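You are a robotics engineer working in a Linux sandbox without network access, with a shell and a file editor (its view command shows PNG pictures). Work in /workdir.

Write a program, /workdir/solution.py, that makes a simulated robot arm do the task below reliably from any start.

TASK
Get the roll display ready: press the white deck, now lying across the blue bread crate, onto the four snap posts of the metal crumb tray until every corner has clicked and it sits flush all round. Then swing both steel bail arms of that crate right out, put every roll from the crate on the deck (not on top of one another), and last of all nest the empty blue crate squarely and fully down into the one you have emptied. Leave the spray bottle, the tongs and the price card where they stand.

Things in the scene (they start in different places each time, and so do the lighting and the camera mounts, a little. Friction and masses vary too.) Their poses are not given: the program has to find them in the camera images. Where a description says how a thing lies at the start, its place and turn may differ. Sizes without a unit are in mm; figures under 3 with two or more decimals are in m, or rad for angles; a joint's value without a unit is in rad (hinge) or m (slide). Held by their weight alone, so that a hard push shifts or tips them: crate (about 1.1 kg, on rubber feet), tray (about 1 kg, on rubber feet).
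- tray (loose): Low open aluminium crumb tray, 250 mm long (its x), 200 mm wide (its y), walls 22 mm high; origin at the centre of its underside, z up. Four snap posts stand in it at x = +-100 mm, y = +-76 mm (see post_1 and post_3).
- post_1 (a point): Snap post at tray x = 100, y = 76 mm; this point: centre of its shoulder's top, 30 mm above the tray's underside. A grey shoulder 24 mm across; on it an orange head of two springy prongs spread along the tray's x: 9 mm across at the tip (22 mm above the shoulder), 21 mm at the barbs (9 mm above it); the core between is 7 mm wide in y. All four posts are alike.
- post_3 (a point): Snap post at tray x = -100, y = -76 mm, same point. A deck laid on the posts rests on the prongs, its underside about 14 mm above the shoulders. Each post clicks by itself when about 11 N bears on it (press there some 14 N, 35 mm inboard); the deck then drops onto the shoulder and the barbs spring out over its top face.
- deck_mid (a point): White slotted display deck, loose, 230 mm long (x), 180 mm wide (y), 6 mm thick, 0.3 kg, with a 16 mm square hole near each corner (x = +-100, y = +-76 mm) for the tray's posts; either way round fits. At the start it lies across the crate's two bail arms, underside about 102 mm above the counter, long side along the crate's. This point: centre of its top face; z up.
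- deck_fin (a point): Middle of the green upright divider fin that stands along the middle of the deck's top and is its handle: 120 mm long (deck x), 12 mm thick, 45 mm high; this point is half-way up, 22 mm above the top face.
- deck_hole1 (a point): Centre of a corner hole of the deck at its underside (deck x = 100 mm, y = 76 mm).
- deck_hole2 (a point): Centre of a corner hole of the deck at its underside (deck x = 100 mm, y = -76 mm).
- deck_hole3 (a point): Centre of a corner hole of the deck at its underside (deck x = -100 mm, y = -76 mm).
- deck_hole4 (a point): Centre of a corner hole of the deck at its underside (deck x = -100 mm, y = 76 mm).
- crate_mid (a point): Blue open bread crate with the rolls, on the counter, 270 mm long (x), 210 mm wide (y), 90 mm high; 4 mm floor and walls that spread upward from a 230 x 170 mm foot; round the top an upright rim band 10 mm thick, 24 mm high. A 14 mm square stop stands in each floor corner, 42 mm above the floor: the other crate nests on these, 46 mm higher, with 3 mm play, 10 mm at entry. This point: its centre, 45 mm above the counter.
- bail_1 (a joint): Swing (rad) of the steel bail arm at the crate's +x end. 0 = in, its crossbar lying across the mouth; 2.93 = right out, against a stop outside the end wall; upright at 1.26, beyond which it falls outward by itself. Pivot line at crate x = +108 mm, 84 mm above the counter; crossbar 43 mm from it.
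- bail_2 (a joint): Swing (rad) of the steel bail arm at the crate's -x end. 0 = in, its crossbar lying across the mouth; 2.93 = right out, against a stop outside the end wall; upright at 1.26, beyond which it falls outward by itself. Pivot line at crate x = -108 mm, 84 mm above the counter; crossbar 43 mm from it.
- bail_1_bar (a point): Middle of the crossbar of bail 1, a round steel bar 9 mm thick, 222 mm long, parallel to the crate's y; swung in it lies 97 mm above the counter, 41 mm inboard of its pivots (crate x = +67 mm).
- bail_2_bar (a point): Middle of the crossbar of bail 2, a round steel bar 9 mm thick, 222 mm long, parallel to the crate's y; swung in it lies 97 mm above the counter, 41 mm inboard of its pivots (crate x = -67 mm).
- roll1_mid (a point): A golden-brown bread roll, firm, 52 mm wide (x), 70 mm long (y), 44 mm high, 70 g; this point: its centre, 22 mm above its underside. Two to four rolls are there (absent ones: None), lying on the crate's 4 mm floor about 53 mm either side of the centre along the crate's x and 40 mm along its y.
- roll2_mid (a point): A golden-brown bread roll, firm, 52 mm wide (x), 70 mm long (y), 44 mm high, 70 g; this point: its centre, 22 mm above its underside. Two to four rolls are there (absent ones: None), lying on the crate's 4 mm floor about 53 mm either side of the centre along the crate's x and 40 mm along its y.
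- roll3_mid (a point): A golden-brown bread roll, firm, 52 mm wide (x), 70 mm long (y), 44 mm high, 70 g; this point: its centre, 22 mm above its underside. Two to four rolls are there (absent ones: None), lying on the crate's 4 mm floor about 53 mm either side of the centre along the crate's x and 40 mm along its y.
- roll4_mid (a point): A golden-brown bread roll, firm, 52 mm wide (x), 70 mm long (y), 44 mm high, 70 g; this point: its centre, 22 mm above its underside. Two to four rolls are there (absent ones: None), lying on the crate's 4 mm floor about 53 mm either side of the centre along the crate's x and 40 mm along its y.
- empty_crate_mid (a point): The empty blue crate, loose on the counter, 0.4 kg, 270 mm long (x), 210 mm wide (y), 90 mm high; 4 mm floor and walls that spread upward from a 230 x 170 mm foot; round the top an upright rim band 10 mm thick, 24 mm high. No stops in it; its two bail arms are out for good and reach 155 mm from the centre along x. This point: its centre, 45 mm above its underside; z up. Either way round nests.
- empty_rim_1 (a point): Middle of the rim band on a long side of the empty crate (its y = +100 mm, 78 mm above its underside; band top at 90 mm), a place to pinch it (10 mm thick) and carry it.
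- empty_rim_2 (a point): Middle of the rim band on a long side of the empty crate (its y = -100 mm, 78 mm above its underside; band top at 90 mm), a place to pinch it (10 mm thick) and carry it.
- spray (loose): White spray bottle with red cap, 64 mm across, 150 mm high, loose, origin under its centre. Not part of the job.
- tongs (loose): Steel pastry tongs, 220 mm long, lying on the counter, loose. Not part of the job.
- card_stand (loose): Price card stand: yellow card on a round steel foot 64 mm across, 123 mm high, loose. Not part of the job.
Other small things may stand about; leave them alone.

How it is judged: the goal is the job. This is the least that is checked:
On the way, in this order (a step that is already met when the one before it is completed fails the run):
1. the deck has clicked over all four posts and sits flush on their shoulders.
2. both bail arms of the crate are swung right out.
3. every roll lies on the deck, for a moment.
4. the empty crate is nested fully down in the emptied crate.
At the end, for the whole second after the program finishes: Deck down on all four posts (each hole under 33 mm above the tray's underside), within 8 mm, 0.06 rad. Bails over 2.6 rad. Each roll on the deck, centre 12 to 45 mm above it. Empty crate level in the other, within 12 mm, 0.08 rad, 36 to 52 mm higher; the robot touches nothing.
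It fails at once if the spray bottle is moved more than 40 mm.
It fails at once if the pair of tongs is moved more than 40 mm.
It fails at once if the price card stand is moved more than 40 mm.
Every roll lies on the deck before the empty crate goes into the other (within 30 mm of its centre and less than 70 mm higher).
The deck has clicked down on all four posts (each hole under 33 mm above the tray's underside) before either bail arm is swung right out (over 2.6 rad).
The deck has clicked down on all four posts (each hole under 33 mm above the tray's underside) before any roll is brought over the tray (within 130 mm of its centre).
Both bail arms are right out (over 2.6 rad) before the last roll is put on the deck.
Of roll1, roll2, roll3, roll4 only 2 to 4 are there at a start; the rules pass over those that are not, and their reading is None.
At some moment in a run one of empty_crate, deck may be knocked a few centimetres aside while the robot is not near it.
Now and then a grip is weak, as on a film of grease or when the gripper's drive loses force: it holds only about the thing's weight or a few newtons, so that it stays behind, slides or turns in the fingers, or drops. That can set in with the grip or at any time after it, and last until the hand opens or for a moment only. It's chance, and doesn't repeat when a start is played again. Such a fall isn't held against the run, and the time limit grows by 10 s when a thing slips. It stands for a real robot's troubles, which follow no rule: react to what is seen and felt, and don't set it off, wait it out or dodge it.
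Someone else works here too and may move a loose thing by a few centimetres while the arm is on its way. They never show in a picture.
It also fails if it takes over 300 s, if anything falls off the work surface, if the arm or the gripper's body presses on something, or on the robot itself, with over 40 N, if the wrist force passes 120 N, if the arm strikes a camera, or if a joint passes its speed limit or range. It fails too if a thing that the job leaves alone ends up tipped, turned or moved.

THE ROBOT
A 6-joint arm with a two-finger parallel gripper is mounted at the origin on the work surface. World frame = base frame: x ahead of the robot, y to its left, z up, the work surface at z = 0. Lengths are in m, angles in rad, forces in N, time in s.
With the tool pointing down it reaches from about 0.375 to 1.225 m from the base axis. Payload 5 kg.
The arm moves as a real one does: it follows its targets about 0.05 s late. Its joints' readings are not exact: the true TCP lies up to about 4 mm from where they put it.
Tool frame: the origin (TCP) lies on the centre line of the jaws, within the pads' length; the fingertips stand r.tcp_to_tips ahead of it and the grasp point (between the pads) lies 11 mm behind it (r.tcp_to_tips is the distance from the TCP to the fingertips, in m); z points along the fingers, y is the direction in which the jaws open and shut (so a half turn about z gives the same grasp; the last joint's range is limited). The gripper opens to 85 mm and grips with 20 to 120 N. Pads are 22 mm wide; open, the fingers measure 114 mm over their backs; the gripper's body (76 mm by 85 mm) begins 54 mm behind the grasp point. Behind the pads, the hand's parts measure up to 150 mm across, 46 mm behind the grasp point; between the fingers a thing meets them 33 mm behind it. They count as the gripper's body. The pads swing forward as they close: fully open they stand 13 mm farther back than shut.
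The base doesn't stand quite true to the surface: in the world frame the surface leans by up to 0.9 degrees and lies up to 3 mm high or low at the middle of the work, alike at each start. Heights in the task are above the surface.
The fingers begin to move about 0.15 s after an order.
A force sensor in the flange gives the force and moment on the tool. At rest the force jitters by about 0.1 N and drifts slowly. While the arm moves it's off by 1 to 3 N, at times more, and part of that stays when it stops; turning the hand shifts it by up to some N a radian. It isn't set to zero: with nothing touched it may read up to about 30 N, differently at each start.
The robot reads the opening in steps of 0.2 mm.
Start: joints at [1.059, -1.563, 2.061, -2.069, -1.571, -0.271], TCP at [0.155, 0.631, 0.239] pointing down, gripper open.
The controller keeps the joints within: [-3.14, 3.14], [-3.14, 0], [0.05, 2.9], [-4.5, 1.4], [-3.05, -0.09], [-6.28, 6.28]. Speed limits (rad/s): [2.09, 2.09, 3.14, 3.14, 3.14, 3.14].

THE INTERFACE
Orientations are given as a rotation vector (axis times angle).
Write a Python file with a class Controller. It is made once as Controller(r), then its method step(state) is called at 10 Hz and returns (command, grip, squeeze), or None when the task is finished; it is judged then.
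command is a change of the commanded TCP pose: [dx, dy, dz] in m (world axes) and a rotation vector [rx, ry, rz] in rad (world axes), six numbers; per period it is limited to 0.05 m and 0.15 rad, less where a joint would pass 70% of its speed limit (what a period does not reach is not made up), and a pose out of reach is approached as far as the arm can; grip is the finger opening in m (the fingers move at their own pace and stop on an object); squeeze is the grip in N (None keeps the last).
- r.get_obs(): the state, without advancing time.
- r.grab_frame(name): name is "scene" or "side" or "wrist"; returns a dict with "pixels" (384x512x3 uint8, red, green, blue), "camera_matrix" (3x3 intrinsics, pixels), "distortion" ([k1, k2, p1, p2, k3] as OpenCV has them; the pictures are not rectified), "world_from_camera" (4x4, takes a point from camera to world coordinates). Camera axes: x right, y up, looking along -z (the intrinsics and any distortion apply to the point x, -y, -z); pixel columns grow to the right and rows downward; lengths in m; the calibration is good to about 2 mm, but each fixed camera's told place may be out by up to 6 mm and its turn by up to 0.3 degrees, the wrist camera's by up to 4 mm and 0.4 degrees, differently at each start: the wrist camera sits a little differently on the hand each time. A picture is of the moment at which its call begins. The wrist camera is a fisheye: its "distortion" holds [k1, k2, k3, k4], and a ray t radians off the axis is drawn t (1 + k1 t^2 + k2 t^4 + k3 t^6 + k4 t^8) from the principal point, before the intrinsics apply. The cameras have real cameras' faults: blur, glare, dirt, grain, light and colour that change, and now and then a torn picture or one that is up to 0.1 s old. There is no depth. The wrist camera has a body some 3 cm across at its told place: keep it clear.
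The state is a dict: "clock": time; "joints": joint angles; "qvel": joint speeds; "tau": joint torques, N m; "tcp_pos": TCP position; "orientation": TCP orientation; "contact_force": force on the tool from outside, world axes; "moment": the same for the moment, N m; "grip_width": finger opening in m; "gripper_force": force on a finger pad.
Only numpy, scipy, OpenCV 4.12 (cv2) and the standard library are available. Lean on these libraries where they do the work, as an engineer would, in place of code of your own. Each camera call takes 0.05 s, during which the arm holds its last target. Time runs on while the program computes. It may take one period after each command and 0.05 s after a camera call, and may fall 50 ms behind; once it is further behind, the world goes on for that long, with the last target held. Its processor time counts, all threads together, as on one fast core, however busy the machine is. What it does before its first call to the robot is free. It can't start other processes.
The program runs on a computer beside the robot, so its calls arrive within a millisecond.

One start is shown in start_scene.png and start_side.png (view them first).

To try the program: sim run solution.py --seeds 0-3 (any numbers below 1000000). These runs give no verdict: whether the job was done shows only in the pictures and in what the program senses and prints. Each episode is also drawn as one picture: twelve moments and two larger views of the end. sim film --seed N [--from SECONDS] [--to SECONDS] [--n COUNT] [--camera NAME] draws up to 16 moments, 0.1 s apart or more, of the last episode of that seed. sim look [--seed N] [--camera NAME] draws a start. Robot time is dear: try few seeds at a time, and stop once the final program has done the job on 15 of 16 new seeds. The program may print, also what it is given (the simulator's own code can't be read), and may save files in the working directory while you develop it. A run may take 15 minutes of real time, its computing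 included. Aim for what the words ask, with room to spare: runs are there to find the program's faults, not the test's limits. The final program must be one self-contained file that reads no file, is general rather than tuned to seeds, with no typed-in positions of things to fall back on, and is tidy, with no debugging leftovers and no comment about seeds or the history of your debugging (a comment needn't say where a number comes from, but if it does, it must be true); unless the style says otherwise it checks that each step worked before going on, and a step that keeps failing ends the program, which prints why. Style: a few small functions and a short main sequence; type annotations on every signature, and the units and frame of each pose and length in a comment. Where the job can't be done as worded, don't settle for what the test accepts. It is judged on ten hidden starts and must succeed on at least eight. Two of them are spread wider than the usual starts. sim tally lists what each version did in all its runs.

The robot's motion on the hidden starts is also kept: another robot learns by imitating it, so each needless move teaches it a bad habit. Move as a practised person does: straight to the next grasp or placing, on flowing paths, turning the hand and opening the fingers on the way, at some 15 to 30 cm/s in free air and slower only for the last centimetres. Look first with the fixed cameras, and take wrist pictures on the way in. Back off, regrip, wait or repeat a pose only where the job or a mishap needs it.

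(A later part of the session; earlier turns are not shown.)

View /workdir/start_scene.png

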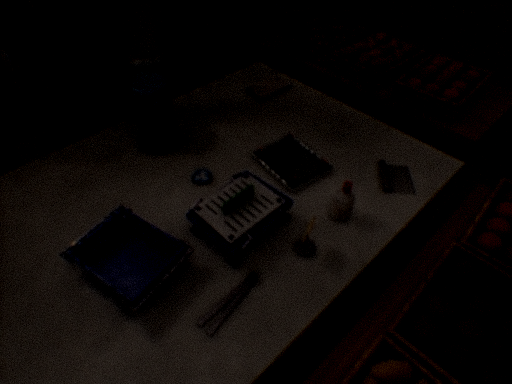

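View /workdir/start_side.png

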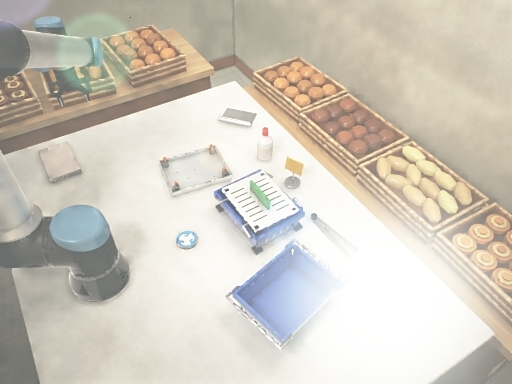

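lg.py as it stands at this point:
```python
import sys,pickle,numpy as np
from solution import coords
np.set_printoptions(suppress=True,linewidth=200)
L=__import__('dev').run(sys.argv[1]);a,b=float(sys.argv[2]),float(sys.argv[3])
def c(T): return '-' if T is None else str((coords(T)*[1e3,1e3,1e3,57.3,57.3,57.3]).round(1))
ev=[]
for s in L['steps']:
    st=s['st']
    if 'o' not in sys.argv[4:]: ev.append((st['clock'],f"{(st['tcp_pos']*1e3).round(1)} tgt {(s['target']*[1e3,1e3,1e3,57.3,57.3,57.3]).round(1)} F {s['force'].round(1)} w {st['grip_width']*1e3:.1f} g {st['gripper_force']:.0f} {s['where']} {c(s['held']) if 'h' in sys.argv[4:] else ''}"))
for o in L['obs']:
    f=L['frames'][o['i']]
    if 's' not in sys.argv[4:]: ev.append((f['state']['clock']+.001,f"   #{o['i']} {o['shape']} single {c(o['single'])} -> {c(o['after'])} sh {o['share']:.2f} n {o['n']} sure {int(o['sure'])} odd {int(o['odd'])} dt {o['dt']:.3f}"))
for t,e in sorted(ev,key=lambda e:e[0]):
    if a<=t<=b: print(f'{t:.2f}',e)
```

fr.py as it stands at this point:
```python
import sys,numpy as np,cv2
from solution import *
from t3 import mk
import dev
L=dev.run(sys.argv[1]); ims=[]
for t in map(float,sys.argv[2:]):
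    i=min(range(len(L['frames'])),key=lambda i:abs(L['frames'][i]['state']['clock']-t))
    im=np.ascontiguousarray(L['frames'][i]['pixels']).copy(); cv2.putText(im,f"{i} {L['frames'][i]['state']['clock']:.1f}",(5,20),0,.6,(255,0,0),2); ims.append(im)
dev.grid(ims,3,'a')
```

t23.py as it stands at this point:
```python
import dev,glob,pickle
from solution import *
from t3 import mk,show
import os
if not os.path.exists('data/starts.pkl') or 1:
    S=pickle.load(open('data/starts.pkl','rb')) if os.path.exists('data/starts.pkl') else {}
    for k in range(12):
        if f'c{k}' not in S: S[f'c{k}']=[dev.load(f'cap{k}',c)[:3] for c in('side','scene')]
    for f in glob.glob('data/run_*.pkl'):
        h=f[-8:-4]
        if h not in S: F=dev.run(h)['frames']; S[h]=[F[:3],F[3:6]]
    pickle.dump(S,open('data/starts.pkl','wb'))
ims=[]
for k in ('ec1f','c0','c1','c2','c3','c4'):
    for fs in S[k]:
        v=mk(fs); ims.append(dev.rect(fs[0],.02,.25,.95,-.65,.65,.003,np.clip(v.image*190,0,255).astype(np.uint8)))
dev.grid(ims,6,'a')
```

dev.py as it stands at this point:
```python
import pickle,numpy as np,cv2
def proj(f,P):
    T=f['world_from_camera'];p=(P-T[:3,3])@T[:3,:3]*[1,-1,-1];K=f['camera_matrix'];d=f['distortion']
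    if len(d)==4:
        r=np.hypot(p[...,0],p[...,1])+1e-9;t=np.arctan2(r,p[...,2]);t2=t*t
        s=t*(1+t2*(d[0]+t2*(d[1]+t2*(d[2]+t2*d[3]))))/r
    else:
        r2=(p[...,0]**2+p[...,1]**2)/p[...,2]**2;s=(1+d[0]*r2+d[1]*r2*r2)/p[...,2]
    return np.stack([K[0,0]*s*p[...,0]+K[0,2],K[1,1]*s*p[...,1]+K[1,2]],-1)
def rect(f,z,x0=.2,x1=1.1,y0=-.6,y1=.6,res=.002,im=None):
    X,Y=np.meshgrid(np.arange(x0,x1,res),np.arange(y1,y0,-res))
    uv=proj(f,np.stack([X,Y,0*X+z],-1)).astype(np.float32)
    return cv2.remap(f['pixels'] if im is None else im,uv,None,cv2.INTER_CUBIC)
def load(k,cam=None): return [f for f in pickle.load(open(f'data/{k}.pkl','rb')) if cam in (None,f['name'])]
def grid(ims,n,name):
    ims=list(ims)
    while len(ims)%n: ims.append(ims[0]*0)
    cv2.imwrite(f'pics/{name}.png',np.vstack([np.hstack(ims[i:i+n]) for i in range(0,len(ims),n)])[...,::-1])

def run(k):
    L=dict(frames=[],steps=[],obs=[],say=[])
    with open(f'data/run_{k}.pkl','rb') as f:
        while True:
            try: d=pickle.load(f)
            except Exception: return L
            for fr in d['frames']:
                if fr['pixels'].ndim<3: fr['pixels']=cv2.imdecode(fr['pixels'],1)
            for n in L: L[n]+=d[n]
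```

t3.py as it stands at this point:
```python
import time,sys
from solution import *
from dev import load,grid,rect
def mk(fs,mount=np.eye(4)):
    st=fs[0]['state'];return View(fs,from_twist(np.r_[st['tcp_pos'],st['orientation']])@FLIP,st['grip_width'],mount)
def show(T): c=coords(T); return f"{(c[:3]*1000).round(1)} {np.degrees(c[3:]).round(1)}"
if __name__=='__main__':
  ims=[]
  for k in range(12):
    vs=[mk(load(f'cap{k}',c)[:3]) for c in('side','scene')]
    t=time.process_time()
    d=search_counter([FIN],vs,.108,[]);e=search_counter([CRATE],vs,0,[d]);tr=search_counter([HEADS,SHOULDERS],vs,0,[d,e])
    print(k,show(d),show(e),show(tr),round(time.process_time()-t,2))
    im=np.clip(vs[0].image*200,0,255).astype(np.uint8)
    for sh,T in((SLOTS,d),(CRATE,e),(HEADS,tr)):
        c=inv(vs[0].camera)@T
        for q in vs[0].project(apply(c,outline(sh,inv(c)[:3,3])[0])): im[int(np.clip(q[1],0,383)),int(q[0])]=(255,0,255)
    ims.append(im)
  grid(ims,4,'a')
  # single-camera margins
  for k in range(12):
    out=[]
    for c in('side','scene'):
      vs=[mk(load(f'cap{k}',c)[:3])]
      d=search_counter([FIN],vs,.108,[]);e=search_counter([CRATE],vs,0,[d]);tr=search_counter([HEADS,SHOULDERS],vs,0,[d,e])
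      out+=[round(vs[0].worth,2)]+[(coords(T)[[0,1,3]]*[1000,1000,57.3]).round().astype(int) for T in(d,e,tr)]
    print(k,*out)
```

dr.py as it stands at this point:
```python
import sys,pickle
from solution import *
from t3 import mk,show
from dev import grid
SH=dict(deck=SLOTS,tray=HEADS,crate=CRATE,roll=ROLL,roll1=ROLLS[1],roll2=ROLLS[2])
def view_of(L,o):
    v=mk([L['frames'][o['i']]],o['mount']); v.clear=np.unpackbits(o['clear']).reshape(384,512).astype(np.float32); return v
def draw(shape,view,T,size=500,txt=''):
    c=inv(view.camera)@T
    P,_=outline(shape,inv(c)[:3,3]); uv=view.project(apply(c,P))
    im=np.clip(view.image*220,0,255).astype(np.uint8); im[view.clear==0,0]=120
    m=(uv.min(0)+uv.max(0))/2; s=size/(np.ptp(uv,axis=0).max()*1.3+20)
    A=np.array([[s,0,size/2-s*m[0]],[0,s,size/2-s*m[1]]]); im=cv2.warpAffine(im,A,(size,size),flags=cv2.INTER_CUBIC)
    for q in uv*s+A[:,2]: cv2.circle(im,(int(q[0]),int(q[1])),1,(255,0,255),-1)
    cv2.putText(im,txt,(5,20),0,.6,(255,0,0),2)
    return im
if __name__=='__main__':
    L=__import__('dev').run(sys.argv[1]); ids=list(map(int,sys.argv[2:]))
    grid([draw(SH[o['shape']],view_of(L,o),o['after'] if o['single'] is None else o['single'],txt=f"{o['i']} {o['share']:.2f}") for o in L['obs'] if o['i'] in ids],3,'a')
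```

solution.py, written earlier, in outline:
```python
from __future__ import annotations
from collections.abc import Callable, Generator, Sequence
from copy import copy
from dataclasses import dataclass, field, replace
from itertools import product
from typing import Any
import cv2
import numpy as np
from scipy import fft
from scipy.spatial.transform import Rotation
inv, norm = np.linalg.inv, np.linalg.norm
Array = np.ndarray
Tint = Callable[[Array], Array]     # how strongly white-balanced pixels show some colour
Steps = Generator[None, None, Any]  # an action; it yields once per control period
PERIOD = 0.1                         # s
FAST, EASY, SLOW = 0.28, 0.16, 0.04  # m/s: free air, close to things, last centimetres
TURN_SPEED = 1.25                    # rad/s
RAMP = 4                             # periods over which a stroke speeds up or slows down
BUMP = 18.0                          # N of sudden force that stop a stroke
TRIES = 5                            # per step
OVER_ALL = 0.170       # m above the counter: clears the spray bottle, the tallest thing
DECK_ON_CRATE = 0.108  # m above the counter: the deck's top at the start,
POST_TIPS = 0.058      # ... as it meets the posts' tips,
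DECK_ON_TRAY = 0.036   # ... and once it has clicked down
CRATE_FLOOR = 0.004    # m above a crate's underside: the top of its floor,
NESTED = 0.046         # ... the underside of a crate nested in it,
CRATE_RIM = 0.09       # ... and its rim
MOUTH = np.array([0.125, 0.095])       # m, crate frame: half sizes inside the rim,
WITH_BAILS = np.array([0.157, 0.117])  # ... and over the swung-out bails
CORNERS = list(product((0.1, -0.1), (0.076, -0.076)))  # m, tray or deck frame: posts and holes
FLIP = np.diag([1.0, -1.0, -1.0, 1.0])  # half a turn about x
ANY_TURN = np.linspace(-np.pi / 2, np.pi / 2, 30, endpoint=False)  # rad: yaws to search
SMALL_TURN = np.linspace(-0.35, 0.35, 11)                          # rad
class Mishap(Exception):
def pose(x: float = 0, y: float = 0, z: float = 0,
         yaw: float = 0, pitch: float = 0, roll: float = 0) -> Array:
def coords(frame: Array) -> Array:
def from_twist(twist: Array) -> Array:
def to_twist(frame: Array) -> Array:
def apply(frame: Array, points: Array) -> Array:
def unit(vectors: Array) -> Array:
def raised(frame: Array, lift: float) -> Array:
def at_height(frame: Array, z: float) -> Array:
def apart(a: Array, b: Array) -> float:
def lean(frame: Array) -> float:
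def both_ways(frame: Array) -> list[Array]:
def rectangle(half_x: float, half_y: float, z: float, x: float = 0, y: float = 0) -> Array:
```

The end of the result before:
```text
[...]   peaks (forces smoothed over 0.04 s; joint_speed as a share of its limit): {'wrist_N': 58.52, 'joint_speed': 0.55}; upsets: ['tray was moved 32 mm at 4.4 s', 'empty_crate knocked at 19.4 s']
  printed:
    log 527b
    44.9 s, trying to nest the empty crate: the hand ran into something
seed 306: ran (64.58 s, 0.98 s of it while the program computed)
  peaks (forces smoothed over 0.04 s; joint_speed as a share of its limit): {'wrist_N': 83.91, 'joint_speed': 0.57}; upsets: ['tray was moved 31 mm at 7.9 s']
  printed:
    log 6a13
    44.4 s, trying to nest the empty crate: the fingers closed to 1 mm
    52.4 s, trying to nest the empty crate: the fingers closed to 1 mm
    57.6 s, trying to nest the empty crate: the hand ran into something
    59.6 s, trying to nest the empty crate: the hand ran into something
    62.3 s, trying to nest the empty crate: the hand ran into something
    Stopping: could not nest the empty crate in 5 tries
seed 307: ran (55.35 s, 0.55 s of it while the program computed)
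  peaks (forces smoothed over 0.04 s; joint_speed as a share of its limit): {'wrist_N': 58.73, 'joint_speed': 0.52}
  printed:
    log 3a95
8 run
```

```bash
cd /workdir && python3 lg.py 6a13 38 53 h | ./sq | cut -c1-200 | awk '/#/||NR%4==0'; echo; python3 lg.py 527b 43.5 45.3 h| ./sq | cut -c1-200; echo;  python3 lg.py f79e 8 22 h| ./sq | cut -c1-200| awk '/#/||NR%3==0'; python3 fr.py 6a13 41 42 43 43.6 47 50.5
```

View /workdir/pics/a.png

```text
38.38 [492.4 -250.9 183.1] tgt [495.6 -211. 185.1 -147.7 -0. -0. ] F [-2.5 -1.1 1.1] w 71.3 g 0 crate_is_empty/move/run -
38.77 [501.7 -141. 188.8] tgt [504.9 -101.1 190.8 -166.6 -0. -0. ] F [-1.8 1.3 -0.6] w 71.3 g 0 crate_is_empty/move/run -
39.17 [511. -31.1 194.4] tgt [514.3 8.8 196.5 -168. 0. 0. ] F [-1.1 1.7 0.6] w 71.3 g 0 crate_is_empty/move/run -
39.18 #79 crate [519.3 77.3 0.3 -83.5 0. 0. ] -> [519.3 77.3 0.3 -83.5 0. 0. ] sh 0.94 n 101 sure 0 odd 0
39.43 #80 crate [519.8 77.6 0.1 -83.4 -0.1 -0. ] -> [519.9 77.5 -0.3 -83.5 -0. 0.1] sh 0.98 n 101 sure 1 odd 0
39.48 #81 crate [520. 77.4 0.2 -83.5 -0. -0. ] -> [520.1 77.5 -0.4 -83.5 -0. 0.1] sh 0.95 n 99 sure 1 odd 0
39.83 [508.9 104.3 199.8] tgt [496.1 142. 199.8 -168. -0. -0. ] F [-1.9 3.3 0.8] w 50.8 g 0 /reach/move/run -
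40.23 [471.7 207.7 199.6] tgt [457.6 245.1 199.4 -168. -0.1 -0. ] F [-2.9 0.8 0.4] w 36.1 g 0 /reach/move/run -
40.62 [433.3 310.8 199.2] tgt [419.2 348.2 199.1 -168. -0.1 -0. ] F [-2.8 2.7 1.1] w 36.1 g 0 /reach/move/run -
40.63 #82 crate - -> [377. 418. 2.4 12. 0.1 0.1] sh 0.00 n 0 sure 0 odd 0
40.88 #83 crate [447.2 427.8 4.2 11.4 0.1 0.1] -> [377. 418. 2.4 12. 0.1 0.1] sh 0.65 n 62 sure 0 odd 1
41.13 #84 crate - -> [377. 418. 2.4 12. 0.1 0.1] sh 0.00 n 0 sure 0 odd 1
41.27 [385.2 439.6 198.7] tgt [371.1 477.1 198.6 -168. -0.1 -0.1] F [-1.4 1.5 1.4] w 36.1 g 0 /reach/move/run -
41.38 #85 crate [458.6 370.2 2.4 10.3 0.1 0. ] -> [377. 418. 2.4 12. 0.1 0.1] sh 0.78 n 57 sure 0 odd 1
41.53 #86 crate - -> [377. 418. 2.4 12. 0.1 0.1] sh 0.00 n 0 sure 0 odd 1
41.68 #87 crate [459.4 370.4 2.3 10.7 0.1 0. ] -> [458.9 370.3 2.5 10.6 0.1 0. ] sh 0.66 n 57 sure 1 odd 0
41.83 #88 crate [459.4 370.3 2.3 10.9 0.1 0. ] -> [458.9 370.4 2.6 10.7 0.1 0. ] sh 0.66 n 59 sure 1 odd 0
41.98 #89 crate [459.3 370.9 2.4 11.2 0.1 0. ] -> [459.3 370.8 2.6 11.1 -0. 0. ] sh 0.65 n 60 sure 1 odd 0
42.13 #90 crate [459.4 373.8 4.1 11.2 0.1 0. ] -> [459.3 372. 3.4 11.1 -0. 0. ] sh 0.67 n 65 sure 1 odd 0
42.28 #91 crate - -> [459.3 372. 3.4 11.1 -0. 0. ] sh 0.00 n 0 sure 0 odd 0
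42.43 #92 crate [460. 375.4 5.3 11.2 0. 0. ] -> [459.5 374.1 5. 11.2 -0.1 -0. ] sh 0.79 n 79 sure 1 odd 0
42.58 #93 crate [459.9 374.5 4.2 11.2 0. 0. ] -> [459.8 374.5 5. 11.2 -0.2 -0. ] sh 0.75 n 70 sure 1 odd 0
42.73 #94 crate [459.9 376.6 4.6 11.1 0. 0.1] -> [460.1 375.2 5.4 11.2 -0.3 -0. ] sh 0.81 n 79 sure 1 odd 0
42.98 #95 crate [459.6 375.7 4.2 11.2 -0. 0.1] -> [460.2 375.5 5.5 11.2 -0.3 -0. ] sh 0.77 n 79 sure 1 odd 0
43.12 [440.2 473.3 174.3] tgt [440. 473.4 154.7 -168.8 0.3 0. ] F [-2.8 2.3 0.8] w 36.1 g 0 /reach/move/run -
43.23 #96 crate [459.7 376. 4.6 11.2 -0. 0.1] -> [460.4 375.6 5.4 11.2 -0.4 0. ] sh 0.76 n 66 sure 1 odd 0
43.48 [440.1 473.5 134.6] tgt [440.1 473.5 117.2 -168.8 0.4 0. ] F [-2.4 3.1 -0. ] w 36.1 g 0 /reach/move/run -
43.88 [440.2 473.5 92.1] tgt [440.3 473.6 83.9 -168.8 0.4 -0. ] F [-2.7 2.7 1.3] w 36.1 g 0 /reach/run -
44.27 [440.3 473.6 81.3] tgt [440.3 473.6 81.4 -168.8 0.4 -0. ] F [-2.2 2.6 -0.2] w 15.2 g 0 /pinch/grip -
44.67 [440.3 473.6 81.3] tgt [440.3 473.6 81.4 -168.8 0.4 -0. ] F [-2.4 2.4 0.1] w 20.7 g 0 back_off/grip -
45.08 [440.2 473.5 98.3] tgt [440.3 473.6 118.4 -168.8 0.4 -0. ] F [-3. 2.3 0.9] w 35.1 g 0 back_off -
45.48 [440.4 473.6 156.2] tgt [440.3 473.6 177.8 -168.8 0.4 -0. ] F [-2.9 2.6 1.2] w 35.1 g 0 back_off -
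45.88 [461.2 458.2 213.8] tgt [485.5 440.1 233.3 -168.8 0.2 -0. ] F [-2.2 2.3 0.9] w 35.1 g 0 /find_again/look_from_above/move/run -
46.27 [529.3 407.8 265.7] tgt [544.1 396.5 276.7 -168.8 0. 0. ] F [-3.8 3.7 -0.1] w 35.1 g 0 /find_again/look_from_above/run -
46.88 #98 crate [426.8 327.6 -85.8 12.2 -4. -0.8] -> [428.1 363.4 -69.8 11.4 -10.7 0.1] sh 0.72 n 99 sure 0 odd 1
47.13 #99 crate [432.2 325. -83.6 11.9 -3. -0.5] -> [432.6 325.2 -83. 12. -3.5 -0.6] sh 0.72 n 99 sure 1 odd 0
47.28 [512.9 403.1 243.5] tgt [493.8 401.1 213.2 -168.4 2.6 0.3] F [-1. 3.1 1.9] w 36.1 g 0 /reach/move/run -
47.38 #100 crate [439.3 323.8 -74.8 11.7 -2. -0.3] -> [432.6 325.2 -83. 12. -3.5 -0.6] sh 0.72 n 99 sure 0 odd 1
47.63 [474.2 399.5 181.9] tgt [448.7 405.7 155.2 -168. 3. 0.6] F [-2.1 2.8 1. ] w 36.1 g 0 /reach/move/run -
47.63 #101 crate [448. 324.3 -62.3 13. -3.5 -3.5] -> [432.6 325.2 -83. 12. -3.5 -0.6] sh 0.68 n 76 sure 0 odd 1
47.88 #102 crate [457.7 300.3 -75.1 12.7 -3. -3.9] -> [432.6 325.2 -83. 12. -3.5 -0.6] sh 0.62 n 66 sure 0 odd 1
48.03 #103 crate - -> [432.6 325.2 -83. 12. -3.5 -0.6] sh 0.00 n 0 sure 0 odd 1
48.18 #104 crate - -> [432.6 325.2 -83. 12. -3.5 -0.6] sh 0.00 n 0 sure 0 odd 1
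48.33 #105 crate [442.7 315.5 -68.9 -78. -8.8 5.3] -> [432.6 325.2 -83. 12. -3.5 -0.6] sh 0.67 n 68 sure 0 odd 1
48.48 #106 crate - -> [432.6 325.2 -83. 12. -3.5 -0.6] sh 0.00 n 0 sure 0 odd 1
48.63 #107 crate [475.5 292.7 -60.2 11.6 -2.6 -0.9] -> [432.6 325.2 -83. 12. -3.5 -0.6] sh 0.65 n 62 sure 0 odd 1
48.78 #108 crate - -> [432.6 325.2 -83. 12. -3.5 -0.6] sh 0.00 n 0 sure 0 odd 1
48.93 #109 crate [475.7 292.4 -60.4 11.6 -2.7 -0.9] -> [475. 293.3 -59.8 11.5 -2.4 -1. ] sh 0.65 n 62 sure 1 odd 0
49.08 #110 crate [472.1 303.3 -54.7 11.8 -2.7 -2.1] -> [475. 293.3 -59.8 11.5 -2.4 -1. ] sh 0.66 n 64 sure 0 odd 1
49.23 #111 crate [467.7 306.6 -56.2 11.9 -3.3 -2.4] -> [468.9 304.7 -57.2 12. -4.1 -2.1] sh 0.66 n 61 sure 1 odd 0
49.38 #112 crate [462.2 306.4 -62. 12.1 -1.7 -2.4] -> [468.9 304.7 -57.2 12. -4.1 -2.1] sh 0.69 n 61 sure 0 odd 1
49.63 #113 crate [460. 303.4 -64.3 12.3 -1.9 -2.5] -> [460.2 308.1 -59.9 12.3 -1.8 -2.2] sh 0.64 n 62 sure 1 odd 0
49.78 [433.9 406.9 119.5] tgt [432.8 408.2 107.8 -167.9 3. 2.1] F [-2.9 2.2 1.6] w 36.1 g 0 /reach/move/run -
49.88 #114 crate [461.4 296.8 -61.8 12.4 -3.6 -2.6] -> [460.2 308.1 -59.9 12.3 -1.8 -2.2] sh 0.68 n 63 sure 0 odd 1
50.13 [431.8 409.7 95.6] tgt [431.2 405.6 84.1 -167.7 2.1 2.4] F [-2.5 2.1 0.8] w 36.1 g 0 /reach/move/run -
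50.13 #115 crate [459.9 291.8 -59.8 12.6 -3. -3. ] -> [459.9 290. -61.1 12.6 -3. -2.9] sh 0.65 n 62 sure 1 odd 0
50.38 #116 crate [459.4 286.7 -58.9 12.7 -2.4 -3.2] -> [459.9 291.5 -59.8 12.6 -3. -2.8] sh 0.67 n 66 sure 1 odd 0
50.63 #117 crate [459.8 280. -58.5 12.8 -2.1 -3.3] -> [459.9 291.5 -59.8 12.6 -3. -2.8] sh 0.67 n 64 sure 0 odd 1
50.78 [430.5 392.9 58.3] tgt [431.7 389.2 53.7 -167.3 2.5 3.1] F [-2.4 2.9 0.2] w 36.1 g 0 /reach/move/run -
50.78 #118 crate [459.7 280.1 -56.3 13. -2. -3.7] -> [459.8 282. -55.1 12.8 -1.9 -3.3] sh 0.67 n 64 sure 1 odd 0
51.13 [432.8 384.9 50.3] tgt [432.9 384.6 44.9 -167.2 1.9 3.3] F [-2.1 2.8 0.1] w 36.1 g 0 /reach/move/run -
51.53 [433.4 384.1 34.7] tgt [433.7 383.8 28.9 -167.2 1.9 3.3] F [-2.4 2.7 0.9] w 36.1 g 0 /reach/move/run -
51.93 [434.1 383.3 19.2] tgt [434.3 383.2 15.9 -167.2 1.9 3.3] F [-3.3 2.6 0.6] w 36.1 g 0 /reach/run -
52.33 [435.5 384. 16. ] tgt [434.3 383.1 14.9 -167.2 1.9 3.3] F [-4. 8.5 16.2] w 15.2 g 8 /pinch/grip -
52.73 [435.7 383.9 16.2] tgt [435.1 383.8 15.7 -167.2 2.1 3.3] F [-1.8 -1.6 8.9] w 20.7 g 5 back_off/grip -

43.50 [390.5 7.8 165.1] tgt [390.9 7.6 160.9 -89.1 -1.5 -1.6] F [-0.9 -0.4 1. ] w 6.8 g 267 /lower_crate/set_down/press [-2.5 105. -70.2 -179.9 -1.5 -1.8]
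43.60 [390.5 7.8 161.9] tgt [390.9 7.6 157.7 -89.1 -1.5 -1.6] F [-0.7 -1. -0.1] w 6.8 g 267 /lower_crate/set_down/press [-2.5 105. -70.2 -179.9 -1.5 -1.8]
43.70 [390.5 7.8 158.7] tgt [390.9 7.6 154.5 -89.1 -1.5 -1.6] F [-0.4 -0.7 0.4] w 6.8 g 267 /lower_crate/set_down/press [-2.5 105. -70.2 -179.9 -1.5 -1.8]
43.80 [390.5 7.8 155.5] tgt [390.9 7.6 148.5 -89.1 -1.5 -1.6] F [-0.3 -0.5 1.1] w 6.8 g 267 /lower_crate/press [-2.5 105. -70.2 -179.9 -1.5 -1.8]
43.90 [390.6 7.7 150.9] tgt [390.9 7.6 142.5 -89.1 -1.5 -1.6] F [0.2 0.1 0.6] w 6.8 g 267 /lower_crate/press [-2.5 105. -70.2 -179.9 -1.5 -1.8]
44.00 [390.5 7.7 144.8] tgt [390.9 7.6 136.5 -89.1 -1.5 -1.6] F [-1. 0. 1.1] w 6.8 g 267 /lower_crate/press [-2.5 105. -70.2 -179.9 -1.5 -1.8]
44.10 [390.5 7.8 138.8] tgt [390.9 7.6 130.5 -89.1 -1.5 -1.6] F [-0.8 -0.7 1.1] w 6.8 g 267 /lower_crate/press [-2.5 105. -70.2 -179.9 -1.5 -1.8]
44.20 [390.5 7.8 132.8] tgt [390.9 7.6 124.5 -89.1 -1.5 -1.6] F [-0.5 0.3 1.9] w 6.8 g 267 /lower_crate/press [-2.5 105. -70.2 -179.9 -1.5 -1.8]
44.30 [390.5 7.8 126.8] tgt [390.9 7.6 122.7 -89.1 -1.5 -1.6] F [-0.3 -0. 1.3] w 6.8 g 267 /lower_crate/press [-2.5 105. -70.2 -179.9 -1.5 -1.8]
44.40 [390.3 7.8 122.9] tgt [390.9 7.6 120.9 -89.1 -1.5 -1.6] F [-0.6 0. 0.7] w 6.8 g 267 /lower_crate/press [-2.5 105. -70.2 -179.9 -1.5 -1.8]
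44.50 [390.7 7.7 121.5] tgt [390.7 7.7 121.5 -89.1 -1.5 -1.6] F [-8.2 1.5 24.3] w 6.8 g 272 /lower_crate/release/grip -
44.60 [391.1 7.5 121.6] tgt [390.7 7.7 121.5 -89.1 -1.5 -1.6] F [-1.9 0.1 12. ] w 6.8 g 269 /lower_crate/release/grip -
44.70 [391.5 7.3 122.3] tgt [390.7 7.7 121.5 -89.1 -1.5 -1.6] F [-8.8 -0.3 24.5] w 12.5 g 10 /lower_crate/release/grip -
44.80 [390.9 7.2 122.1] tgt [390.7 7.7 127.7 -89.1 -1.5 -1.6] F [-16.2 -2.2 24.4] w 27.3 g 10 /lower_crate/release/move/run -
44.90 [390.5 7.7 124.8] tgt [390.5 7.7 124.8 -89.1 -1.5 -1.6] F [-0.2 0. 4.1] w 29.9 g 0 back_off/grip -
45.00 [390.9 7.5 126.5] tgt [390.5 7.7 124.8 -89.1 -1.5 -1.6] F [-0.2 -0.4 5.8] w 29.9 g 0 back_off/grip -
45.10 [390.5 7.7 124.8] tgt [390.5 7.7 124.8 -89.1 -1.5 -1.6] F [-0.2 0.1 4.5] w 35.9 g 0 back_off/grip -
45.20 [390.5 7.7 124.8] tgt [390.5 7.7 128.6 -89.1 -1.5 -1.6] F [-0.2 -0.4 4.5] w 41.8 g 0 back_off -
45.30 [390.4 7.7 126.7] tgt [390.5 7.7 136.1 -89.1 -1.5 -1.6] F [-0.4 0.2 3.6] w 42.0 g 0 back_off -

8.01 #26 tray [477. -380.5 6.4 3.5 0. -0. ] -> [476.8 -379.3 4.7 4. 0.2 -0. ] sh 1.00 n 78 sure 1 odd 0
8.16 [504.8 -144.4 195.2] tgt [500.7 -182.7 194.8 -1.1 -0.6 0.4] F [-18.4 4.4 -1.2] w 11.1 g 68 /bring_deck/carry/move/run [-0.8 -1.4 -16.2 179.8 -0.8 0.5]
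8.16 #27 tray [477. -381.6 5.4 3.2 -0.2 0.2] -> [476.8 -379.6 4.7 4. 0.2 -0.1] sh 0.95 n 78 sure 1 odd 0
8.31 #28 tray [476.9 -383. 4.3 2.8 0.1 -0.1] -> [476.8 -379.7 4.8 3.9 0.2 -0.1] sh 0.83 n 52 sure 1 odd 0
8.46 #29 tray [475.5 -382.8 4.1 3.6 0. -0.1] -> [476.7 -379.9 4.8 3.9 0.2 -0.2] sh 1.00 n 52 sure 1 odd 0
8.61 [495.9 -222.8 193.7] tgt [491.6 -261. 193.3 4.1 -0.6 0.3] F [-18.8 3.5 -1.1] w 11.1 g 68 /bring_deck/carry/move/run [-0.9 -1.4 -16.2 179.9 -0.9 0.5]
8.61 #30 tray [476.3 -383.3 3.9 3.1 0.1 -0.1] -> [476.7 -380.1 4.9 3.9 0.2 -0.2] sh 0.90 n 52 sure 1 odd 0
8.76 #31 tray [476.1 -383.2 2.8 2.8 0. -0.1] -> [476.7 -380.2 5. 3.8 0.2 -0.3] sh 0.92 n 52 sure 1 odd 0
8.91 #32 tray [461.8 -390.4 1.4 2.8 0. -0. ] -> [476.7 -380.2 5. 3.8 0.2 -0.3] sh 0.90 n 52 sure 0 odd 1
9.06 [486.7 -300.7 192.2] tgt [482.3 -339. 191.9 4. -0.7 0.2] F [-18.5 3.8 -0.7] w 11.1 g 68 /bring_deck/carry/move/run [-0.9 -1.4 -16.2 179.8 -0.9 0.4]
9.51 [479. -366. 177.8] tgt [476.6 -379. 151.6 3.9 -0.8 0.3] F [-17.5 2.3 -0.9] w 11.1 g 68 /bring_deck/carry/move/run [1. 1. -16.8 179.6 -0.9 0.1]
9.86 [475.5 -379.7 114. ] tgt [475.3 -380.1 92.1 3.8 -0.9 0.3] F [-18.6 1.8 -1.7] w 11.1 g 68 /snap_deck/set_down/run [1. 0.9 -16.9 179.6 -0.9 0.1]
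10.16 [474.9 -379.6 83.5] tgt [475.2 -380. 80.4 3.8 -0.9 0.3] F [-0.8 0.2 1.1] w 11.1 g 68 /snap_deck/set_down/press [1. 0.9 -16.9 179.6 -0.9 0.1]
10.46 [475.1 -379.9 76.4] tgt [475.2 -380. 73.7 3.8 -0.9 0.3] F [-1.5 2.5 10.8] w 11.1 g 70 /snap_deck/set_down/press [1. 0.9 -16.9 179.6 -0.9 0.1]
10.76 [475.7 -380.5 73. ] tgt [475.2 -379.9 70.7 3.8 -0.9 0.3] F [-0.8 2.3 16. ] w 11.3 g 74 /snap_deck/set_down/press [1. 0.9 -16.9 179.6 -0.9 0.1]
11.06 [475.7 -380.5 69.8] tgt [475.2 -379.9 67.6 3.8 -0.9 0.3] F [-0.4 2.3 16. ] w 11.3 g 74 /snap_deck/set_down/press [1. 0.9 -16.9 179.6 -0.9 0.1]
11.36 [475.8 -380.7 66.9] tgt [475. -379.6 64.3 3.8 -0.9 0.3] F [-4.1 6.3 31.5] w 11.3 g 84 /snap_deck/press [1. 0.9 -16.9 179.6 -0.9 0.1]
11.66 [476.2 -381.4 66.2] tgt [476.2 -381.4 66.2 3.8 -1.1 0. ] F [-5.2 6.8 57.7] w 11.3 g 101 /snap_deck/release/grip -
11.96 [476.5 -381.9 66.7] tgt [476.2 -381.4 66.2 3.8 -1.1 0. ] F [-0.4 -0. 5.3] w 32.0 g 1 /snap_deck/release/grip -
12.26 [476. -381.2 78.8] tgt [476.2 -381.4 103.7 3.8 -1.1 0. ] F [0. -0.7 3.4] w 40.0 g 0 /snap_deck/release/move/run -
12.56 [476.3 -381.5 142.2] tgt [476.2 -381.4 172.4 3.8 -1.1 0. ] F [-0.8 1.4 3.8] w 40.0 g 0 /seat_corners/confirm -
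12.56 #37 deck [477.3 -381.5 60.1 -176.6 0.5 0.3] -> [477.3 -381.5 60.1 -176.6 0.5 0.3] sh 1.00 n 137 sure 0 odd 0
12.71 #38 deck [477.2 -381.5 60.2 -176.6 0.4 0.3] -> [477.2 -381.5 60.2 -176.6 0.5 0.3] sh 1.00 n 145 sure 1 odd 0
13.06 [476.1 -381.2 163.7] tgt [476.1 -381.3 166.8 3.8 -1.1 0. ] F [-0.4 0.3 3.8] w 51.9 g 0 back_off -
13.36 [476. -381.2 177.6] tgt [476.1 -381.3 190.8 2.1 -1.1 0. ] F [-1.1 0. 3.4] w 52.1 g 0 /take_deck/reach/move/run -
13.46 #39 deck [477. -381.6 60. -176.6 0.2 -0.1] -> [477.2 -381.5 60.1 -176.6 0.3 0.2] sh 1.00 n 163 sure 1 odd 0
13.46 #39 tray - -> [476.4 -378.7 3.6 3.4 0. 0.2] sh 0.00 n 0 sure 0 odd 0
13.71 #40 deck [477. -381.7 60.1 -176.6 0.1 0.1] -> [477.1 -381.6 60.1 -176.6 0.2 0.2] sh 1.00 n 172 sure 1 odd 0
13.71 #40 tray - -> [476.4 -378.7 3.6 3.4 0. 0.2] sh 0.00 n 0 sure 0 odd 0
13.96 [476.4 -381.6 198. ] tgt [476.5 -381.6 197.1 -27.4 -1. -0.1] F [-0. 1.1 4. ] w 45.1 g 0 /take_deck/reach/move/run -
13.96 #41 deck [477.1 -381.7 60.1 -176.6 -0.1 -0. ] -> [477.1 -381.6 60.1 -176.6 0.2 0.1] sh 1.00 n 182 sure 1 odd 0
13.96 #41 tray - -> [476.4 -378.7 3.6 3.4 0. 0.2] sh 0.00 n 0 sure 0 odd 0
14.11 [476.4 -381.6 197.4] tgt [476.6 -381.6 196.4 -34.4 -1. -0.1] F [-0.9 1.3 4.4] w 45.1 g 0 /take_deck/reach/move/run -
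14.21 #42 deck [477.3 -381.7 60.2 -176.6 0. -0.1] -> [477.2 -381.6 60.2 -176.6 0.2 0.1] sh 1.00 n 182 sure 1 odd 0
14.21 #42 tray - -> [476.4 -378.7 3.6 3.4 0. 0.2] sh 0.00 n 0 sure 0 odd 0
14.46 #43 deck [477.4 -381.8 60.2 -176.6 0. -0.1] -> [477.2 -381.7 60.3 -176.6 0.3 0. ] sh 0.99 n 171 sure 1 odd 0
14.46 #43 tray - -> [476.4 -378.7 3.6 3.4 0. 0.2] sh 0.00 n 0 sure 0 odd 0
14.71 [476.6 -381.8 194.2] tgt [476.5 -381.9 193.3 -69.1 -0.6 -0.1] F [-0.5 2.1 4. ] w 45.1 g 0 /take_deck/reach/move/run -
14.71 #44 deck [477.5 -381.9 60.1 -176.6 0.1 -0.1] -> [477.2 -381.7 60.4 -176.6 0.3 0. ] sh 0.98 n 161 sure 1 odd 0
14.71 #44 tray - -> [476.4 -378.7 3.6 3.4 0. 0.2] sh 0.00 n 0 sure 0 odd 0
14.86 [476.6 -381.8 193.6] tgt [476.5 -381.9 192.7 -76. -0.6 -0.1] F [0. 1.9 3.5] w 45.1 g 0 /take_deck/reach/move/run -
14.96 #45 deck [477.6 -382. 60.3 -176.6 -0.2 -0.1] -> [477.3 -381.7 60.5 -176.6 0.4 0. ] sh 0.97 n 148 sure 1 odd 0
14.96 #45 tray - -> [476.4 -378.7 3.6 3.4 0. 0.2] sh 0.00 n 0 sure 0 odd 0
15.21 #46 deck [477.6 -382.2 60.2 -176.6 0.1 -0.1] -> [477.3 -381.8 60.6 -176.6 0.4 0. ] sh 0.97 n 156 sure 1 odd 0
15.21 #46 tray - -> [476.4 -378.7 3.6 3.4 0. 0.2] sh 0.00 n 0 sure 0 odd 0
15.46 [476.4 -382. 190.6] tgt [476.4 -382. 189.7 -110.7 -0.2 -0.1] F [0.7 2.4 3.7] w 45.1 g 0 /take_deck/reach/move/run -
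15.46 #47 deck [477.7 -382.3 60.1 -176.6 -0. -0.1] -> [477.3 -381.8 60.6 -176.6 0.4 -0. ] sh 0.99 n 161 sure 1 odd 0
15.46 #47 tray - -> [476.4 -378.7 3.6 3.4 0. 0.2] sh 0.00 n 0 sure 0 odd 0
15.61 [476.4 -382. 190. ] tgt [476.5 -382. 189.1 -117.6 -0.1 -0.1] F [0.3 2.4 3.4] w 45.1 g 0 /take_deck/reach/move/run -
15.71 #48 deck [477.6 -382.2 60.1 -176.6 0.1 -0.1] -> [477.4 -381.9 60.6 -176.6 0.3 -0. ] sh 1.00 n 174 sure 1 odd 0
15.71 #48 tray - -> [476.4 -378.7 3.6 3.4 0. 0.2] sh 0.00 n 0 sure 0 odd 0
15.96 #49 deck [477.6 -382.5 60.1 -176.6 0.1 0. ] -> [477.4 -381.9 60.6 -176.6 0.3 -0. ] sh 1.00 n 171 sure 1 odd 0
15.96 #49 tray - -> [476.4 -378.7 3.6 3.4 0. 0.2] sh 0.00 n 0 sure 0 odd 0
16.21 [476.7 -382. 186.8] tgt [476.8 -382. 185.9 -152.3 0.1 -0. ] F [2. 3.6 3.7] w 45.1 g 0 /take_deck/reach/move/run -
16.21 #50 deck [477.5 -382.6 60.1 -176.7 0.2 0.2] -> [477.4 -382. 60.6 -176.6 0.2 -0. ] sh 1.00 n 158 sure 1 odd 0
16.21 #50 tray - -> [476.4 -378.7 3.6 3.4 0. 0.2] sh 0.00 n 0 sure 0 odd 0
16.36 [476.8 -382. 186.2] tgt [476.8 -382.1 185.2 -159.2 0.1 -0. ] F [2.7 3.4 4.2] w 45.1 g 0 /take_deck/reach/move/run -
16.46 #51 deck [477.4 -382.6 60.2 -176.7 0.1 0.2] -> [477.4 -382. 60.5 -176.6 0.2 -0. ] sh 1.00 n 153 sure 1 odd 0
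16.46 #51 tray - -> [476.4 -378.7 3.6 3.4 0. 0.2] sh 0.00 n 0 sure 0 odd 0
16.71 #52 deck [477.3 -382.8 60.1 -176.6 0.3 0. ] -> [477.4 -382.1 60.5 -176.6 0.3 -0.1] sh 1.00 n 150 sure 1 odd 0
16.71 #52 tray - -> [476.4 -378.7 3.6 3.4 0. 0.2] sh 0.00 n 0 sure 0 odd 0
16.96 [477. -382.2 174.7] tgt [476.9 -382.2 163.9 -176.6 0.2 -0.1] F [2.8 2.2 3.9] w 45.1 g 0 /take_deck/reach/move/run -
16.96 #53 deck [477.2 -382.7 60.2 -176.5 0.1 -0.1] -> [477.4 -382.1 60.5 -176.6 0.3 -0.1] sh 1.00 n 154 sure 1 odd 0
16.96 #53 tray - -> [476.4 -378.7 3.6 3.4 0. 0.2] sh 0.00 n 0 sure 0 odd 0
17.11 [477.1 -382.4 167.7] tgt [477. -382.2 156. -176.6 0.3 -0.1] F [3. 1.5 4.6] w 45.1 g 0 /take_deck/reach/move/run -
17.21 #54 deck [477.3 -382.9 60.1 -176.6 0.1 -0.1] -> [477.3 -382.2 60.4 -176.6 0.3 -0.1] sh 1.00 n 146 sure 1 odd 0
17.21 #54 tray - -> [476.4 -378.7 3.6 3.4 0. 0.2] sh 0.00 n 0 sure 0 odd 0
17.46 #55 deck [477.3 -383. 60.2 -176.6 0.4 -0.2] -> [477.3 -382.2 60.4 -176.6 0.3 -0.1] sh 0.99 n 139 sure 1 odd 0
17.46 #55 tray - -> [476.4 -378.7 3.6 3.4 0. 0.2] sh 0.00 n 0 sure 0 odd 0
17.71 [477. -382.3 130.1] tgt [477.1 -382.3 122.5 -176.6 0.3 -0.1] F [2.3 2.8 3.9] w 45.1 g 0 /take_deck/reach/move/run -
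18.01 [477.1 -382.3 116.4] tgt [477.1 -382.3 110.7 -176.6 0.3 -0.1] F [2.9 2.4 4.3] w 45.1 g 0 /take_deck/reach/move/run -
18.31 [477.2 -382.3 104.7] tgt [477.2 -382.3 99. -176.6 0.3 -0.1] F [2.3 1.8 4.4] w 45.1 g 0 /take_deck/reach/move/run -
18.61 [477.2 -382.3 92.9] tgt [477.2 -382.2 87.2 -176.6 0.3 -0.1] F [2.5 1.5 3.5] w 45.1 g 0 /take_deck/reach/move/run -
18.91 [477.2 -382.2 81.1] tgt [477.3 -382.2 76.4 -176.6 0.3 -0.1] F [2.3 1.9 3.9] w 45.1 g 0 /take_deck/reach/run -
19.21 [477.2 -382.2 73.8] tgt [477.3 -382.2 73.4 -176.6 0.3 -0.1] F [2.8 2.4 4.1] w 45.1 g 0 /take_deck/pinch/grip -
19.51 [477.3 -382.2 73.5] tgt [477.3 -382.2 73.4 -176.6 0.3 -0.1] F [2.8 1.7 5.8] w 11.3 g 68 /take_deck/pinch/grip -
19.71 #56 tray - -> [476.4 -378.7 3.6 3.4 0. 0.2] sh 0.00 n 0 sure 0 odd 0
19.96 #57 tray - -> [476.4 -378.7 3.6 3.4 0. 0.2] sh 0.00 n 0 sure 0 odd 0
20.21 #58 tray - -> [476.4 -378.7 3.6 3.4 0. 0.2] sh 0.00 n 0 sure 0 odd 0
20.46 #59 tray - -> [476.4 -378.7 3.6 3.4 0. 0.2] sh 0.00 n 0 sure 0 odd 0
20.86 [479.1 -368.3 189.4] tgt [482.6 -341.9 194. -176.6 0.3 -0.1] F [1.8 -0.1 0. ] w 11.3 g 68 /step_back/carry/move/run [-0.1 1. -13.9 -0.3 -0.2 -0. ]
21.21 [488.2 -300.3 190.4] tgt [493.4 -261.2 189.1 -176.6 0.4 -0.1] F [2.2 2.8 1. ] w 11.3 g 68 /step_back/carry/move/run [-0.1 1. -13.9 -0.3 -0.1 -0. ]
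21.61 [499.1 -219.7 188.1] tgt [504.2 -180.7 187.4 -176.6 0.3 -0.1] F [3.7 0.8 2. ] w 11.3 g 68 /step_back/carry/move/run [-0.1 1. -13.9 -0.3 -0.1 -0. ]
21.96 [509.8 -139.1 186.4] tgt [515.1 -100.1 185.8 -176.6 0.3 -0. ] F [2.7 2. 2.1] w 11.3 g 68 /step_back/carry/move/run [-0.2 1. -13.9 -0.3 -0.1 -0. ]
```

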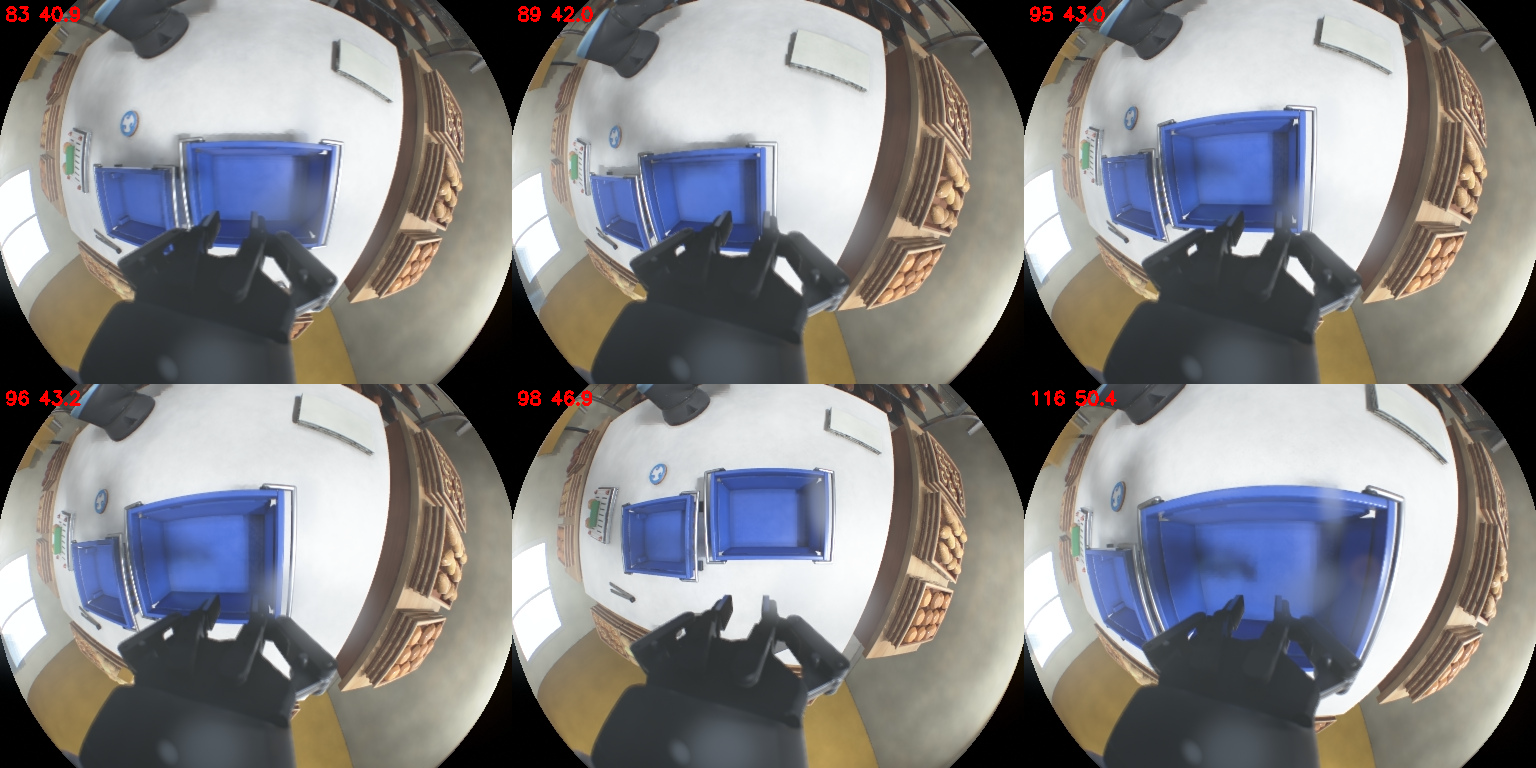

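```bash
cd /workdir && python3 t23.py; cat > t26.py <<'E'
import dev,glob,pickle,time
from solution import *
from t3 import mk,show
from dr import draw
np.set_printoptions(suppress=True,linewidth=200)
S=pickle.load(open('data/starts.pkl','rb')); ims=[]
for k,cams in S.items():
    vs=[mk(f) for f in cams]
    d=search_counter([FIN],vs,.108,[]);e=search_counter([CRATE],vs,0,[d])
    out=[]
    for turn in (0,np.pi/2):
        best=[]
        for v in vs:
            g=pose(*e[:3,3]); turns=coords(e)[3]+turn+np.linspace(-.3,.3,7)
            sc,g=search(CRATE,v,g,.1,turns)[0]
            r=measure(CRATE,v,g,lying(.003,.01),(4,3,2))
            best.append(f"{sc:.2f} "+('-' if r is None else f"{r.share:.2f} {(coords(r.frame)[[0,1,3]]*[1e3,1e3,57.3]).round()}"))
        out.append(' , '.join(best))
    print(k,(coords(e)[[0,1,3]]*[1e3,1e3,57.3]).round(),' || '.join(out))
    if k=='6a13': ims+=[draw(CRATE,v,e) for v in vs]
dev.grid(ims,2,'a')
E
python3 t26.py
```

View /workdir/pics/a.png

```text
c0 [419. 300.  30.] 0.30 - , 0.23 - || 0.20 - , 0.22 -
c1 [413. 410. -30.] 0.46 0.71 [413. 399. -26.] , 0.36 0.83 [393. 421. -27.] || 0.27 - , 0.27 0.66 [386. 465.  62.]
c2 [408. 397. -66.] 0.36 0.79 [417. 378. -63.] , 0.15 0.68 [406. 401. -62.] || 0.26 - , 0.15 0.70 [366. 417.  29.]
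c3 [532. 420.  24.] 0.28 0.65 [534. 408.  25.] , 0.30 0.87 [534. 411.  27.] || 0.27 - , 0.29 -
c4 [509. 477.  36.] 0.32 0.78 [517. 463.  38.] , 0.13 - || 0.29 0.68 [508. 523. 127.] , 0.13 -
c5 [ 430. -379.    0.] 0.53 0.97 [ 439. -375.   -4.] , 0.46 0.85 [ 423. -379.   -3.] || 0.26 - , 0.22 -
c6 [ 559. -389.  -24.] 0.55 0.68 [ 559. -391.  -23.] , 0.18 0.72 [ 552. -388.  -22.] || 0.29 - , 0.12 -
c7 [444. 430.  12.] 0.40 0.90 [437. 431.  12.] , 0.01 - || 0.29 - , 0.01 -
c8 [ 405. -445.   54.] 0.57 1.00 [ 404. -449.   52.] , 0.39 0.80 [ 418. -440.   52.] || 0.24 - , 0.20 -
c9 [ 490. -326.   42.] 0.48 0.78 [ 493. -328.   45.] , 0.36 0.72 [ 487. -331.   49.] || 0.22 - , 0.26 -
c10 [444. 399.  24.] 0.31 0.64 [447. 397.  26.] , 0.23 0.74 [442. 393.  26.] || 0.20 - , 0.17 -
c11 [ 433. -377.   -6.] 0.55 0.95 [ 433. -375.   -8.] , 0.15 - || 0.42 0.70 [ 468. -347.   82.] , 0.15 -
ec1f [503. 360.   0.] 0.47 0.93 [504. 361.   1.] , 0.13 - || 0.27 - , 0.16 -
0b6e [472. 378.   0.] 0.51 0.89 [471. 379.   1.] , 0.01 - || 0.26 - , 0.01 -
e018 [ 465. -396.   84.] 0.61 0.97 [ 465. -395.   85.] , 0.22 - || 0.26 - , 0.23 -
2009 [462. 461.   0.] 0.50 0.95 [458. 458.  -2.] , 0.15 0.83 [426. 554.   2.] || 0.31 - , 0.20 0.62 [446. 433.  88.]
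0627 [472. 252.  30.] 0.45 0.94 [472. 253.  30.] , 0.08 - || 0.24 - , 0.06 -
d837 [ 525. -307.   12.] 0.50 0.97 [ 521. -313.   10.] , 0.26 0.87 [ 524. -310.    9.] || 0.24 - , 0.16 0.66 [ 488. -281.   99.]
d601 [462. 388. -84.] 0.47 0.95 [464. 383. -86.] , 0.30 0.90 [452. 399. -86.] || 0.37 0.66 [505. 415.   5.] , 0.20 -
b9a7 [581. 322.  48.] 0.55 0.98 [593. 337.  45.] , 0.29 0.76 [579. 317.  45.] || 0.33 0.67 [587. 382. 136.] , 0.26 -
60c6 [413. 363. -90.] 0.46 0.80 [414. 364. -91.] , 0.19 - || 0.39 0.68 [445. 393.  -1.] , 0.20 -
659b [532. 336.  78.] 0.56 1.00 [534. 337.  76.] , 0.20 0.66 [497. 380.  78.] || 0.34 0.66 [570. 358. 166.] , 0.21 -
19e0 [441. 365.   6.] 0.37 0.74 [436. 367.   4.] , 0.14 - || 0.23 - , 0.19 -
2b6e [426. 449. -48.] 0.44 0.96 [429. 444. -47.] , 0.56 0.97 [425. 448. -48.] || 0.24 - , 0.32 0.65 [381. 453.  42.]
8ab9 [ 497. -417.  -18.] 0.52 0.85 [ 494. -422.  -21.] , 0.32 0.79 [ 469. -409.  -21.] || 0.24 - , 0.20 -
3945 [402. 384.  18.] 0.30 - , 0.13 - || 0.17 - , 0.15 -
cfad [402. 438. -66.] 0.33 0.80 [400. 437. -62.] , 0.00 - || 0.23 - , 0.00 -
0ebe [ 458. -290.  -30.] 0.32 0.63 [ 457. -296.  -28.] , 0.04 - || 0.20 - , 0.05 -
f79e [510. 352.  72.] 0.49 0.79 [511. 354.  74.] , 0.04 - || 0.31 0.64 [491. 391. 164.] , 0.04 -
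6a13 [377. 418.  12.] 0.39 0.65 [456. 434.  11.] , 0.30 - || 0.47 0.83 [415. 398. 101.] , 0.26 0.78 [412. 399. 102.]
527b [514. 382.  24.] 0.48 0.88 [515. 378.  22.] , 0.45 0.96 [504. 403.  23.] || 0.29 - , 0.36 -
3a95 [374. 291.  36.] 0.35 0.92 [384. 293.  37.] , 0.23 0.75 [361. 298.  37.] || 0.20 - , 0.19 -
387f [ 475. -409.    0.] 0.54 0.98 [ 479. -417.    2.] , 0.17 - || 0.24 - , 0.12 -
b8ec [514. 385. -12.] 0.49 0.83 [516. 386. -11.] , 0.13 - || 0.30 - , 0.14 -
```

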